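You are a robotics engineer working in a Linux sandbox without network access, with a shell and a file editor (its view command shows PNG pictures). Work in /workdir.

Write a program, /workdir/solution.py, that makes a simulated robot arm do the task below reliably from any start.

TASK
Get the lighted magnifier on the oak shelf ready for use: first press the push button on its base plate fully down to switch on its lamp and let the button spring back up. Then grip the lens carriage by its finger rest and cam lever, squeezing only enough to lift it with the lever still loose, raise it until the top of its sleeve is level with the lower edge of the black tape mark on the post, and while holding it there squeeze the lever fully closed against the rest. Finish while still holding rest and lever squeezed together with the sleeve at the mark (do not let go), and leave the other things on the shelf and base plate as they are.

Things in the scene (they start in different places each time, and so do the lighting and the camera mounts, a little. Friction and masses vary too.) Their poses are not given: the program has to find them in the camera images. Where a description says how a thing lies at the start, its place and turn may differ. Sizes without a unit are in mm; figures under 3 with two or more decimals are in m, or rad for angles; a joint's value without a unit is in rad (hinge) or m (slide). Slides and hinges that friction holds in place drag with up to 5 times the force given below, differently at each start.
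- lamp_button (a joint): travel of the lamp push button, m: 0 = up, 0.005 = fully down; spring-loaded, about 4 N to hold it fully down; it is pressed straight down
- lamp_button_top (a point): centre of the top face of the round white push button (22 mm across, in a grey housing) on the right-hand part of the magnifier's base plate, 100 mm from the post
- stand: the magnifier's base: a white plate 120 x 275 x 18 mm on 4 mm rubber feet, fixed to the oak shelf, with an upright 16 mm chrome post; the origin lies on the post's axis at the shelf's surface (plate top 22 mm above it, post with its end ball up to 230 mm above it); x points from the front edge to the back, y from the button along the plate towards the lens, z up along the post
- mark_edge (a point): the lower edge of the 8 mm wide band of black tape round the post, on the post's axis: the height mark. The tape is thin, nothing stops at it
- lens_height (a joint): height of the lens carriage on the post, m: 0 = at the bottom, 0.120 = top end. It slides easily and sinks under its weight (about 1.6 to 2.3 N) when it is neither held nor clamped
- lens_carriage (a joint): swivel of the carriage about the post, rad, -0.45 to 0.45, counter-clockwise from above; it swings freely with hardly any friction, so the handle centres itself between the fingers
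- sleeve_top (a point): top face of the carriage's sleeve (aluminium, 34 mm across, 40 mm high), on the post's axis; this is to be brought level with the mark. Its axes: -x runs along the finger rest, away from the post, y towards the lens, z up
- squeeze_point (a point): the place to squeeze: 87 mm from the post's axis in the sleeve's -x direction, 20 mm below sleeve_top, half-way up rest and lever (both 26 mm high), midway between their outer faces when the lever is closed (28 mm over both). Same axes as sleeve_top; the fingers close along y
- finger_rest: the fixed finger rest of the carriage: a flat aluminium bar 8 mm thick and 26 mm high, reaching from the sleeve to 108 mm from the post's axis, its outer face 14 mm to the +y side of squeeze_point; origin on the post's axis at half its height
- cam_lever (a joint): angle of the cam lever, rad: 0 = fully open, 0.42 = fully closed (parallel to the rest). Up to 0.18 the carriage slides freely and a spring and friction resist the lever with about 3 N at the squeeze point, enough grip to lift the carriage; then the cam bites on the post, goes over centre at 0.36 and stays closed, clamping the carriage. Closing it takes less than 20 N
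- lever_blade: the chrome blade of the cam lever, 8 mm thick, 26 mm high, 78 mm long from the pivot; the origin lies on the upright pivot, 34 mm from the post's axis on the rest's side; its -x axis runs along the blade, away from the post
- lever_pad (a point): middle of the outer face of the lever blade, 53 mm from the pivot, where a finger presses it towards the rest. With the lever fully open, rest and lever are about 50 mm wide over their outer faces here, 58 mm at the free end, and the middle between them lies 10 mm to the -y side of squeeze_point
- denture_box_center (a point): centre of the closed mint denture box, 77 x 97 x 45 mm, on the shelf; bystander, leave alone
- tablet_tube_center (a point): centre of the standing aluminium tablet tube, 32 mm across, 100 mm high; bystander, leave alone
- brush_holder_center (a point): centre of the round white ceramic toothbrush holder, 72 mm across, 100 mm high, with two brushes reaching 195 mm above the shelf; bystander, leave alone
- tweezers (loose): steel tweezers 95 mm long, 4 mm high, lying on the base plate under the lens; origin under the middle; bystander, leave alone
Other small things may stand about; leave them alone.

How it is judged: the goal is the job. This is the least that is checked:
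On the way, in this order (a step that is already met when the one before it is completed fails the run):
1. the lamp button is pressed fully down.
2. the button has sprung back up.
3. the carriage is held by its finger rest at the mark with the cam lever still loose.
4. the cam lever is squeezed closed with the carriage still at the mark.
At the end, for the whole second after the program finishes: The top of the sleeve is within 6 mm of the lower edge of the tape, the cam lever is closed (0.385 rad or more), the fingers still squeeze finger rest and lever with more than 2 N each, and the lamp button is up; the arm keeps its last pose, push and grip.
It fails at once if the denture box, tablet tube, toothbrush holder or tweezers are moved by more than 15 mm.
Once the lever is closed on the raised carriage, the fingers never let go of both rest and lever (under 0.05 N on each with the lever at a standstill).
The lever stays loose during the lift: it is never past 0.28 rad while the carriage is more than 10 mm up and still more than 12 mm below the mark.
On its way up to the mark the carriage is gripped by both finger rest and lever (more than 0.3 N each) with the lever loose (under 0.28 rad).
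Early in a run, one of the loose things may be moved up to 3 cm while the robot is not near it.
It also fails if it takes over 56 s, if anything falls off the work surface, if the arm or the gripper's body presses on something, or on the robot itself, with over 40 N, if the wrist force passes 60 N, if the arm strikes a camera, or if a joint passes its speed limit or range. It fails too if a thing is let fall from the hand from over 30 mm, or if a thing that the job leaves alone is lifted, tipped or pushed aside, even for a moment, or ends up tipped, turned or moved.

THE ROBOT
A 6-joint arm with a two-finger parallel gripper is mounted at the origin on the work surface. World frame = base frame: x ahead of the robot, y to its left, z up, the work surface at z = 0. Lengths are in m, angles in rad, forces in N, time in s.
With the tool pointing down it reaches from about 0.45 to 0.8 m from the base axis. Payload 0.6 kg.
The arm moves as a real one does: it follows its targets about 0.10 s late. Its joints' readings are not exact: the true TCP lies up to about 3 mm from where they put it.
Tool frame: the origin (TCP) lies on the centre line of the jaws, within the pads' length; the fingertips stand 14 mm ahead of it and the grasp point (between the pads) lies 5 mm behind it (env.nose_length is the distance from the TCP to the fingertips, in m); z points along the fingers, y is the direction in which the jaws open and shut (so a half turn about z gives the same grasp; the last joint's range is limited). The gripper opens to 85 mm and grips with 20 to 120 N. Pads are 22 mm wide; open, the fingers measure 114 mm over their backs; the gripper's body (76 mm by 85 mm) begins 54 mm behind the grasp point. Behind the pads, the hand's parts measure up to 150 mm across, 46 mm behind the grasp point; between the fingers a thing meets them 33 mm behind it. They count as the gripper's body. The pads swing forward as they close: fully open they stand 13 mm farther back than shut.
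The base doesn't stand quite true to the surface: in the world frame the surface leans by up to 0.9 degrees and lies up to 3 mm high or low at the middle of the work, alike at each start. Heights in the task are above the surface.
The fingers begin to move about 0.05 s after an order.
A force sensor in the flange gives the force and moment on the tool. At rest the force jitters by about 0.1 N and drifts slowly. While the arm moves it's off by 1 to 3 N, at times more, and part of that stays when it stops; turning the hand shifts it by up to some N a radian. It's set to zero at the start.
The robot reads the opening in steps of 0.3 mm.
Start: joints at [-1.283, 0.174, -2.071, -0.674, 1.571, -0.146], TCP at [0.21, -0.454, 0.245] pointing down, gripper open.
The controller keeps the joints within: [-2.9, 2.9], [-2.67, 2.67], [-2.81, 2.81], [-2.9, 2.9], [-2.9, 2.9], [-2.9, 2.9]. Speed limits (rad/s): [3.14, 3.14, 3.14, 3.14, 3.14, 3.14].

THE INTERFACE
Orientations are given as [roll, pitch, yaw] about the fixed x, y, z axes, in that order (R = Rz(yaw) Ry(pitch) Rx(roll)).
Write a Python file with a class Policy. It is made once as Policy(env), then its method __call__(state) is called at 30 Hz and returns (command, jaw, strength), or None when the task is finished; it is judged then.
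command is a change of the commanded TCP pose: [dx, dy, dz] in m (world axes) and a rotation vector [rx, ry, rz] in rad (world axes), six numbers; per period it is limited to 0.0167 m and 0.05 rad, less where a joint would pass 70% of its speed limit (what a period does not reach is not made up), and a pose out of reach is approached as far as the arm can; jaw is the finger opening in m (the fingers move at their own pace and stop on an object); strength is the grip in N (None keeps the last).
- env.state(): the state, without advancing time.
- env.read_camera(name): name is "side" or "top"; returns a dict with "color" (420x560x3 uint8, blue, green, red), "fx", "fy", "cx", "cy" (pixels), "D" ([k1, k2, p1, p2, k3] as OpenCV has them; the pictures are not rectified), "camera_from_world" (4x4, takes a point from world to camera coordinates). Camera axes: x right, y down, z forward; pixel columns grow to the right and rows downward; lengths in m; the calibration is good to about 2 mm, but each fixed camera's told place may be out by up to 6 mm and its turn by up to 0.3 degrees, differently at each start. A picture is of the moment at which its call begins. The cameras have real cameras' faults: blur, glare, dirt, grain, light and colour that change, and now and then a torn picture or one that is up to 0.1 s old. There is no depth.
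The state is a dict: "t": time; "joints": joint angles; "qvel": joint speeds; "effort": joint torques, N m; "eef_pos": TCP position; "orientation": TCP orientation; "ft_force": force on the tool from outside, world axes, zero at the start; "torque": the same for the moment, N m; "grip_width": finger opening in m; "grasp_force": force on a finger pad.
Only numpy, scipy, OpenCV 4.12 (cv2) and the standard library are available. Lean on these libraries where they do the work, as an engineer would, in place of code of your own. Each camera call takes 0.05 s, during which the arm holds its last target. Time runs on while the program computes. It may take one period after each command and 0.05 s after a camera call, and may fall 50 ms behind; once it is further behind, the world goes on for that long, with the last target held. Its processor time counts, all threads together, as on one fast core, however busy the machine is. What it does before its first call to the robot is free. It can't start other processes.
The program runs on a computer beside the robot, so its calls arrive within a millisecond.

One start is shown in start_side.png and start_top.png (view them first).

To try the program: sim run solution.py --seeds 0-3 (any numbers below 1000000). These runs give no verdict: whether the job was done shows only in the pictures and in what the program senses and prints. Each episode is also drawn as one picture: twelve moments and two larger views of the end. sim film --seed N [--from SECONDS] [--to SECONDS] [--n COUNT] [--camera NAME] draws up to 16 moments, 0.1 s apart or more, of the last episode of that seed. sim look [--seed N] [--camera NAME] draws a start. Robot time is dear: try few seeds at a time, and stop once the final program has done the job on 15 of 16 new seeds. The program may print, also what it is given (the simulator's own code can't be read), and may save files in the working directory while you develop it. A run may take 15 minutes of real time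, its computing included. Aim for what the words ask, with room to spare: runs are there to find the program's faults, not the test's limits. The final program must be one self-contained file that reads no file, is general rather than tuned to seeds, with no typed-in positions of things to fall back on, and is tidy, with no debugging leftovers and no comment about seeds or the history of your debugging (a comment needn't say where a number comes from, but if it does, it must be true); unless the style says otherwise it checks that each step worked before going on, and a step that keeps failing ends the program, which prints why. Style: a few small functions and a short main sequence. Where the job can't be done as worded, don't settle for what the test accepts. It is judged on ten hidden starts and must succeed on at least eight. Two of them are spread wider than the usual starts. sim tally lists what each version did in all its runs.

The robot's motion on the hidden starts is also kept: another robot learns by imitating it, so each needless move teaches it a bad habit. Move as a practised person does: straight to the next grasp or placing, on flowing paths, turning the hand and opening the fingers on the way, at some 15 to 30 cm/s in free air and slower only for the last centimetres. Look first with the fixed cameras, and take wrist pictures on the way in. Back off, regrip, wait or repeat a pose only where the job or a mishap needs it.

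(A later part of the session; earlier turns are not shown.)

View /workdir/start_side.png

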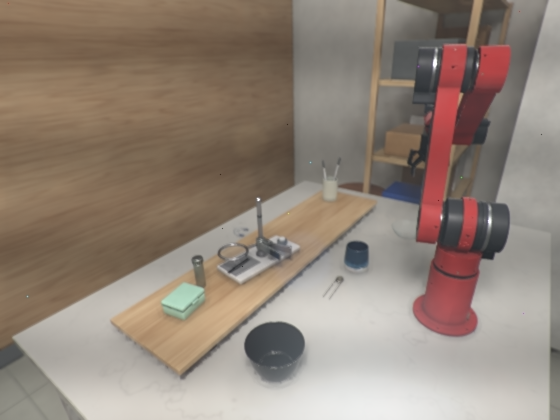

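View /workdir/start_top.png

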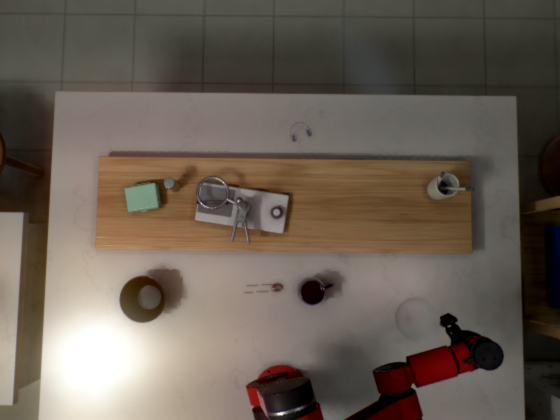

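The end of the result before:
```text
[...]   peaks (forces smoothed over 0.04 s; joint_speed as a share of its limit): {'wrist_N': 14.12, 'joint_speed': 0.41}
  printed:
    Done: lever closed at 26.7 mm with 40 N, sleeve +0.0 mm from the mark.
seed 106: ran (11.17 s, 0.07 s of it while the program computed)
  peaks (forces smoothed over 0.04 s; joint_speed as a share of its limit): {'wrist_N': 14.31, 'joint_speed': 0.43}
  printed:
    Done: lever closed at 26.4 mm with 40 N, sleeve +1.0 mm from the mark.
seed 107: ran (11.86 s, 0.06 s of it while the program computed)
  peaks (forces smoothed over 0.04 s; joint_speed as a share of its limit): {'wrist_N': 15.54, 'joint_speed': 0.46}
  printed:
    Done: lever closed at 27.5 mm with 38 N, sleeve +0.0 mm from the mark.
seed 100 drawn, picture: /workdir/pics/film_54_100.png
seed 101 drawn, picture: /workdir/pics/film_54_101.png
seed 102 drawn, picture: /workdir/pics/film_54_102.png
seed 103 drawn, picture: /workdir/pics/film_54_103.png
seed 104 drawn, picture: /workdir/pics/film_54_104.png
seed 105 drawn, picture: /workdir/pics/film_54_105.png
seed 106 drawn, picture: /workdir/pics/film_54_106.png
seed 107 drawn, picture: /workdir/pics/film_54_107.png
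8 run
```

```bash
cd /workdir; sim run solution.py --seeds 108-115 | grep -v -E "printed|drawn"; python3 - <<'E'
import cv2,glob
for name,rng in(('a',range(100,108)),('b',range(108,116))):
    T=[]
    for s in rng:
        im=cv2.imread(glob.glob(f'pics/film_*_{s}.png')[0]);c=cv2.resize(im[675+160:675+310,600+215:600+365],None,fx=3.3,fy=3.3,interpolation=cv2.INTER_CUBIC);cv2.putText(c,str(s),(5,20),0,.7,(0,0,255),2);T.append(c)
    cv2.imwrite(f'/tmp/{name}.png',cv2.vconcat([cv2.hconcat(T[:4]),cv2.hconcat(T[4:])]))
E
```

View /tmp/a.png

View /tmp/b.png

```text
seed 108: ran (11.77 s, 0.1 s of it while the program computed)
  peaks (forces smoothed over 0.04 s; joint_speed as a share of its limit): {'wrist_N': 15.35, 'joint_speed': 0.43}
    Done: lever closed at 26.4 mm with 39 N, sleeve -0.5 mm from the mark.
seed 109: ran (11.44 s, 0.07 s of it while the program computed)
  peaks (forces smoothed over 0.04 s; joint_speed as a share of its limit): {'wrist_N': 14.42, 'joint_speed': 0.4}
    Done: lever closed at 27.5 mm with 38 N, sleeve +1.0 mm from the mark.
seed 110: ran (12.9 s, 0.1 s of it while the program computed)
  peaks (forces smoothed over 0.04 s; joint_speed as a share of its limit): {'wrist_N': 17.03, 'joint_speed': 0.45}
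    Done: lever closed at 27.0 mm with 39 N, sleeve -1.5 mm from the mark.
seed 111: ran (11.65 s, 0.08 s of it while the program computed)
  peaks (forces smoothed over 0.04 s; joint_speed as a share of its limit): {'wrist_N': 17.63, 'joint_speed': 0.45}
    Done: lever closed at 26.7 mm with 39 N, sleeve -2.0 mm from the mark.
seed 112: ran (11.73 s, 0.07 s of it while the program computed)
  peaks (forces smoothed over 0.04 s; joint_speed as a share of its limit): {'wrist_N': 17.08, 'joint_speed': 0.36}
    Done: lever closed at 26.4 mm with 40 N, sleeve not confirmed by the camera.
seed 113: ran (11.85 s, 0.12 s of it while the program computed)
  peaks (forces smoothed over 0.04 s; joint_speed as a share of its limit): {'wrist_N': 14.24, 'joint_speed': 0.43}
    Done: lever closed at 26.7 mm with 39 N, sleeve +2.5 mm from the mark.
seed 114: ran (11.07 s, 0.11 s of it while the program computed)
  peaks (forces smoothed over 0.04 s; joint_speed as a share of its limit): {'wrist_N': 11.38, 'joint_speed': 0.46}
    Done: lever closed at 26.7 mm with 39 N, sleeve +0.5 mm from the mark.
seed 115: ran (11.81 s, 0.11 s of it while the program computed)
  peaks (forces smoothed over 0.04 s; joint_speed as a share of its limit): {'wrist_N': 15.38, 'joint_speed': 0.45}
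    Done: lever closed at 26.4 mm with 40 N, sleeve -1.5 mm from the mark.
8 run
```

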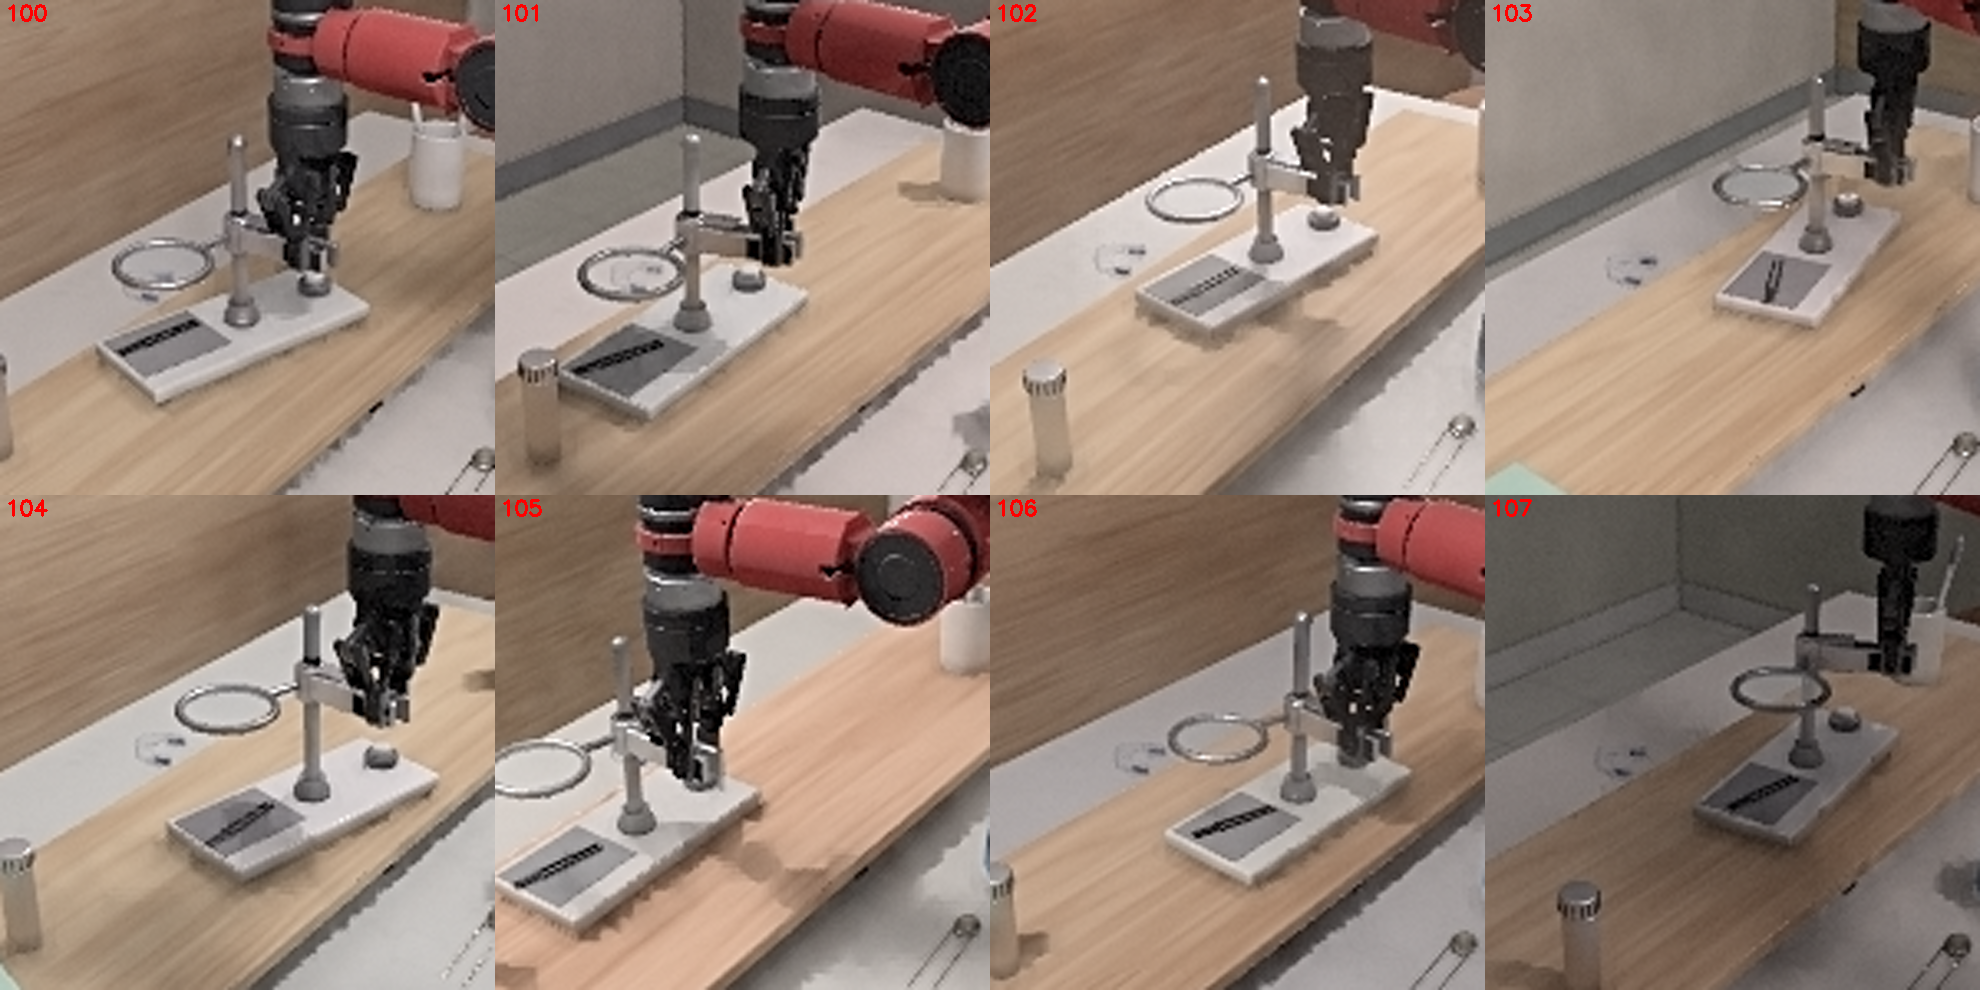

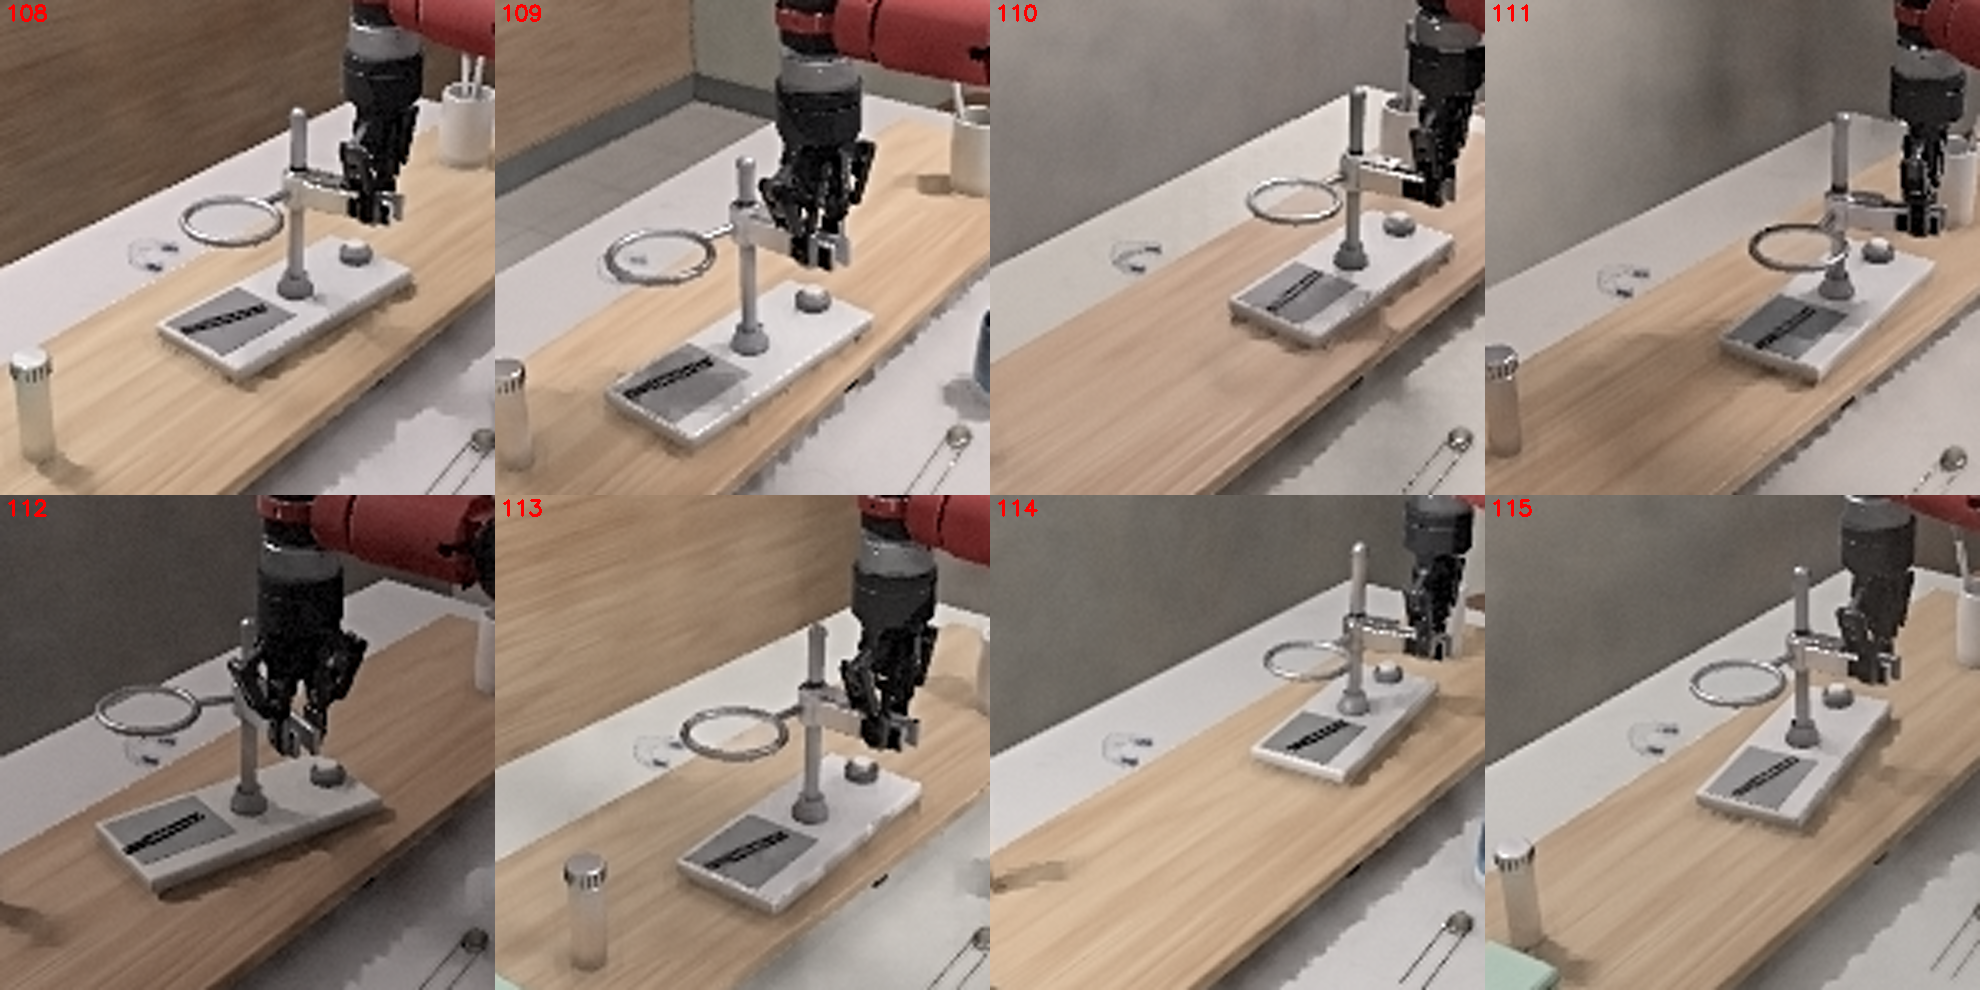

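```bash
cd /workdir; sim film --seed 112 --from 0 --to 11.7 --n 2 --camera side; sim film --seed 110 --from 2 --to 9 --n 12 --camera top; sim tally | tail -20; ls -t pics | head -3
```

```text
picture: /workdir/pics/part_0_112.png
picture: /workdir/pics/part_1_110.png
version 1, dev/capture.py: 4 runs, on seeds 0-3; peak wrist force 0 N, highest fall 0 mm, largest shift of a thing to be left alone 0 mm
version 2, dev/capture.py: 24 runs, on seeds 4-27; peak wrist force 0 N, highest fall 0 mm, largest shift of a thing to be left alone 0 mm
version 3, dev/probe.py: 1 runs, on seeds 3; peak wrist force 42 N, highest fall 0 mm, largest shift of a thing to be left alone 0 mm
version 4, dev/logged.py: 1 runs, on seeds 3; peak wrist force 16 N, highest fall 0 mm, largest shift of a thing to be left alone 0 mm
version 5, dev/logged.py: 4 runs, on seeds 0-2,26; peak wrist force 17 N, highest fall 0 mm, largest shift of a thing to be left alone 0 mm
version 6, dev/logged.py: 2 runs, on seeds 12,16; peak wrist force 18 N, highest fall 0 mm, largest shift of a thing to be left alone 0 mm
version 7, dev/logged.py: 6 runs, on seeds 12-17; peak wrist force 18 N, highest fall 0 mm, largest shift of a thing to be left alone 0 mm
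version 8, dev/logged.py: 2 runs, on seeds 7,23; peak wrist force 15 N, highest fall 0 mm, largest shift of a thing to be left alone 0 mm
version 9, dev/logged.py: 1 runs, on seeds 4; peak wrist force 25 N, highest fall 0 mm, largest shift of a thing to be left alone 0 mm
version 10, dev/logged.py: 1 runs, on seeds 6; peak wrist force 20 N, highest fall 0 mm, largest shift of a thing to be left alone 0 mm
version 11, solution.py as it stands: 16 runs, on seeds 100-115; peak wrist force 18 N, highest fall 0 mm, largest shift of a thing to be left alone 0 mm
part_1_110.png
part_0_112.png
film_62_115.png
```

View /workdir/pics/part_0_112.png

View /workdir/pics/part_1_110.png

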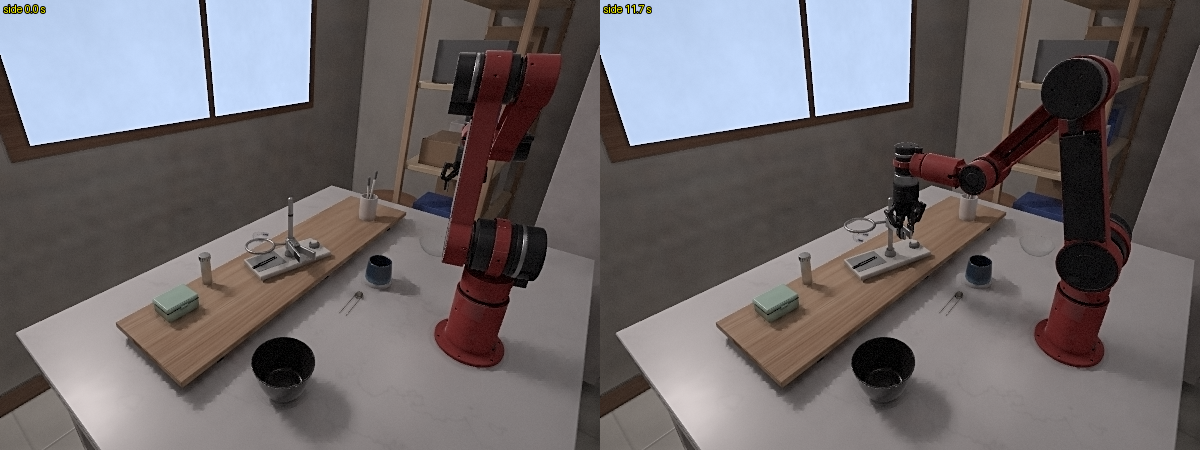

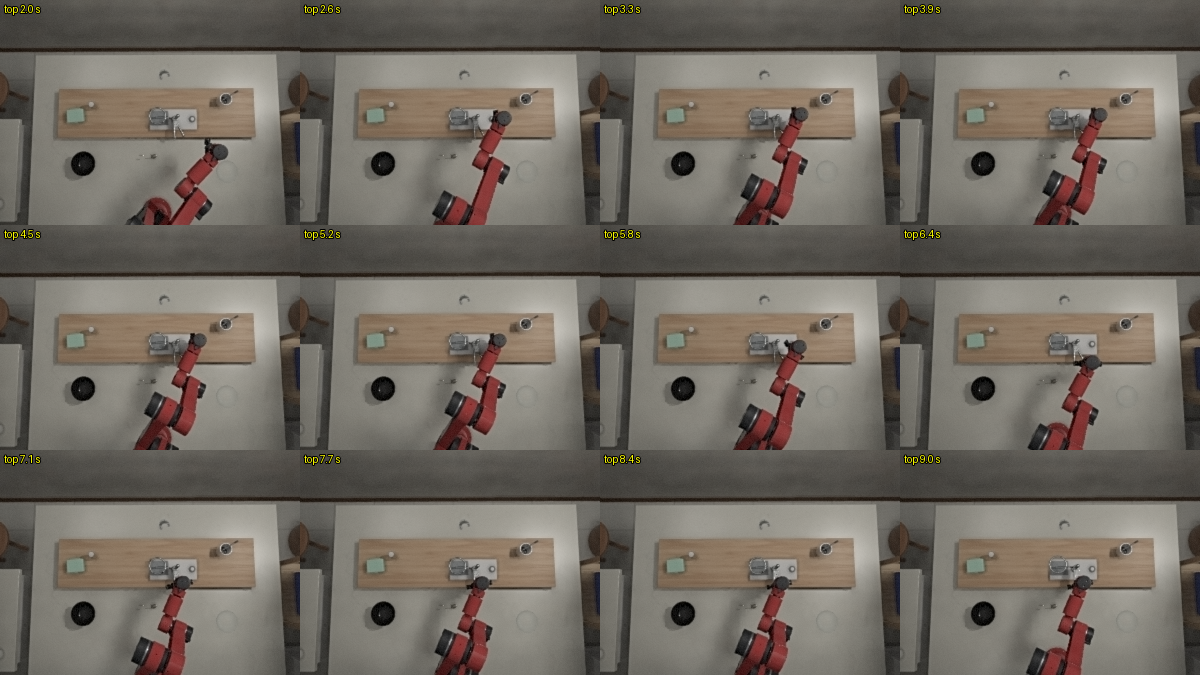

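```bash
cd /workdir; python3 -c "
import cv2
im=cv2.imread('pics/part_0_112.png');T=[cv2.resize(im[190:270,235+o:335+o],None,fx=8,fy=8,interpolation=cv2.INTER_CUBIC) for o in(0,600)]
cv2.imwrite('/tmp/a.png',cv2.hconcat(T))"; grep -n -E "print|open\(|seed" solution.py; sed -n '1,40p;420,470p' solution.py; wc -l solution.py
```

View /tmp/a.png

```text
428:    print(f"Done: lever closed at {arm.width * 1000:.1f} mm with {arm.pad_force:.0f} N, sleeve {height}.")
454:            print("Stopped:", why)
"""Switch on the magnifier's lamp, raise its lens carriage to the tape mark and clamp it there."""
from collections import deque
from itertools import chain
from types import SimpleNamespace

import cv2
import numpy as np
from scipy import interpolate, ndimage, optimize
from scipy.spatial.transform import Rotation, Slerp

DT = 1 / 30
UP = np.array([0.0, 0.0, 1.0])

# The magnifier's shape in its own frame (origin: post axis on the shelf), carriage at the bottom.
PLATE_CENTRE = np.array([0.0, 0.0075, 0.022])
PLATE_HALF = np.array([0.060, 0.1375])
MAT_CORNER = (-0.033, 0.036)  # front right corner of the grey mat under the lens
BUTTON_TOP = np.array([0.0, -0.100, 0.043])
SLEEVE_TOP = 0.084
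SQUEEZE_Z = SLEEVE_TOP - 0.020
SQUEEZE_RADIUS = 0.087
POST_RADIUS = 0.008
TAPE_WIDTH = 0.008
BALL_UNDERSIDE = 0.204
LEVER_OPEN = 0.42
RING_CENTRE = np.array([0.020, 0.099, 0.065])
RING_RADIUS = 0.0453
BUTTON_TRAVEL = 0.005
CLOSED_WIDTH = 0.028

# The hand.
OPEN = 0.085
STRENGTH = 40.0
PRESS_YAW = -1.45  # the hand's narrow side faces the post and the shelf's right-hand end
SENSOR_TO_TIPS = 0.205
GRIP_TAKE_UP = 0.004  # the hand rises this much more than the carriage as the pads take the load
CLAMP_SINK = 0.001  # the pads swing down a little during the last squeeze


class Failure(Exception):
    yield from arm.close_to(CLOSED_WIDTH - 0.008, 0.035)
    yield from photograph(arm, env, shots)
    if abs(arm.width - CLOSED_WIDTH) > 0.003 or arm.pad_force < 10:
        raise Failure("the lever is not squeezed fully closed")
    error = height_error(View(shots), stand, heading)
    if error is not None and abs(error) > 0.006:
        raise Failure(f"the sleeve is clamped {error * 1000:+.1f} mm from the mark")
    height = "not confirmed by the camera" if error is None else f"{error * 1000:+.1f} mm from the mark"
    print(f"Done: lever closed at {arm.width * 1000:.1f} mm with {arm.pad_force:.0f} N, sleeve {height}.")


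def do_job(arm, env):
    stand = survey(env)
    yield from press_button(arm, stand, env.nose_length)
    # Aim midway between rest and open lever, short of the end of the carriage's swivel.
    heading = min(stand.swivel + 0.010 / SQUEEZE_RADIUS, stand.yaw + 0.33)
    grasp = place([-SQUEEZE_RADIUS, 0, SQUEEZE_Z - 0.003], stand.origin, heading)
    yield from go_round_post(arm, stand, grasp, heading)
    yield from straddle_handle(arm, grasp, heading)
    open_width = yield from grip_loosely(arm)
    yield from raise_to_mark(arm, env, stand, heading, open_width)
    yield from clamp(arm, env, stand, heading)


class Policy:
    def __init__(self, env):
        self.arm = Arm(env.state())
        self.steps = do_job(self.arm, env)

    def __call__(self, state):
        self.arm.state = state
        try:
            return next(self.steps, None)
        except Failure as why:
            print("Stopped:", why)
            return None
455 solution.py
```

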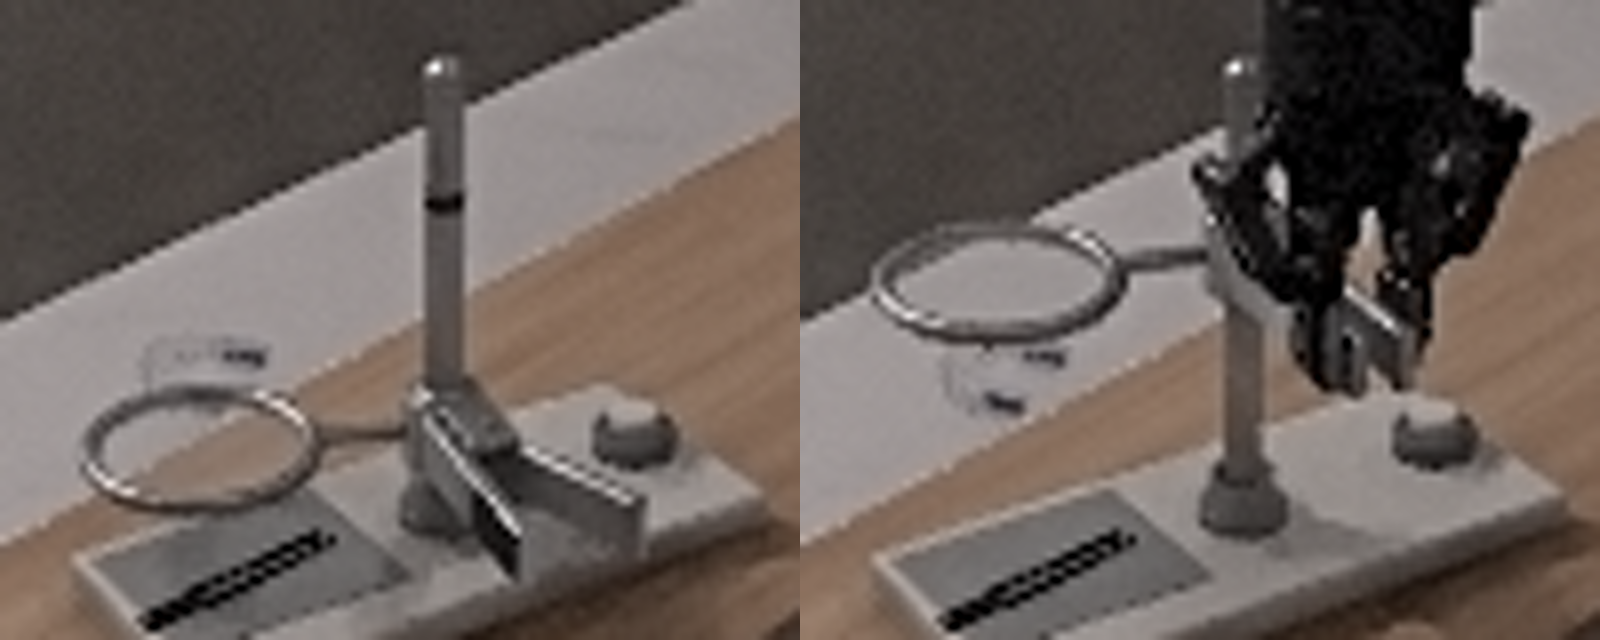

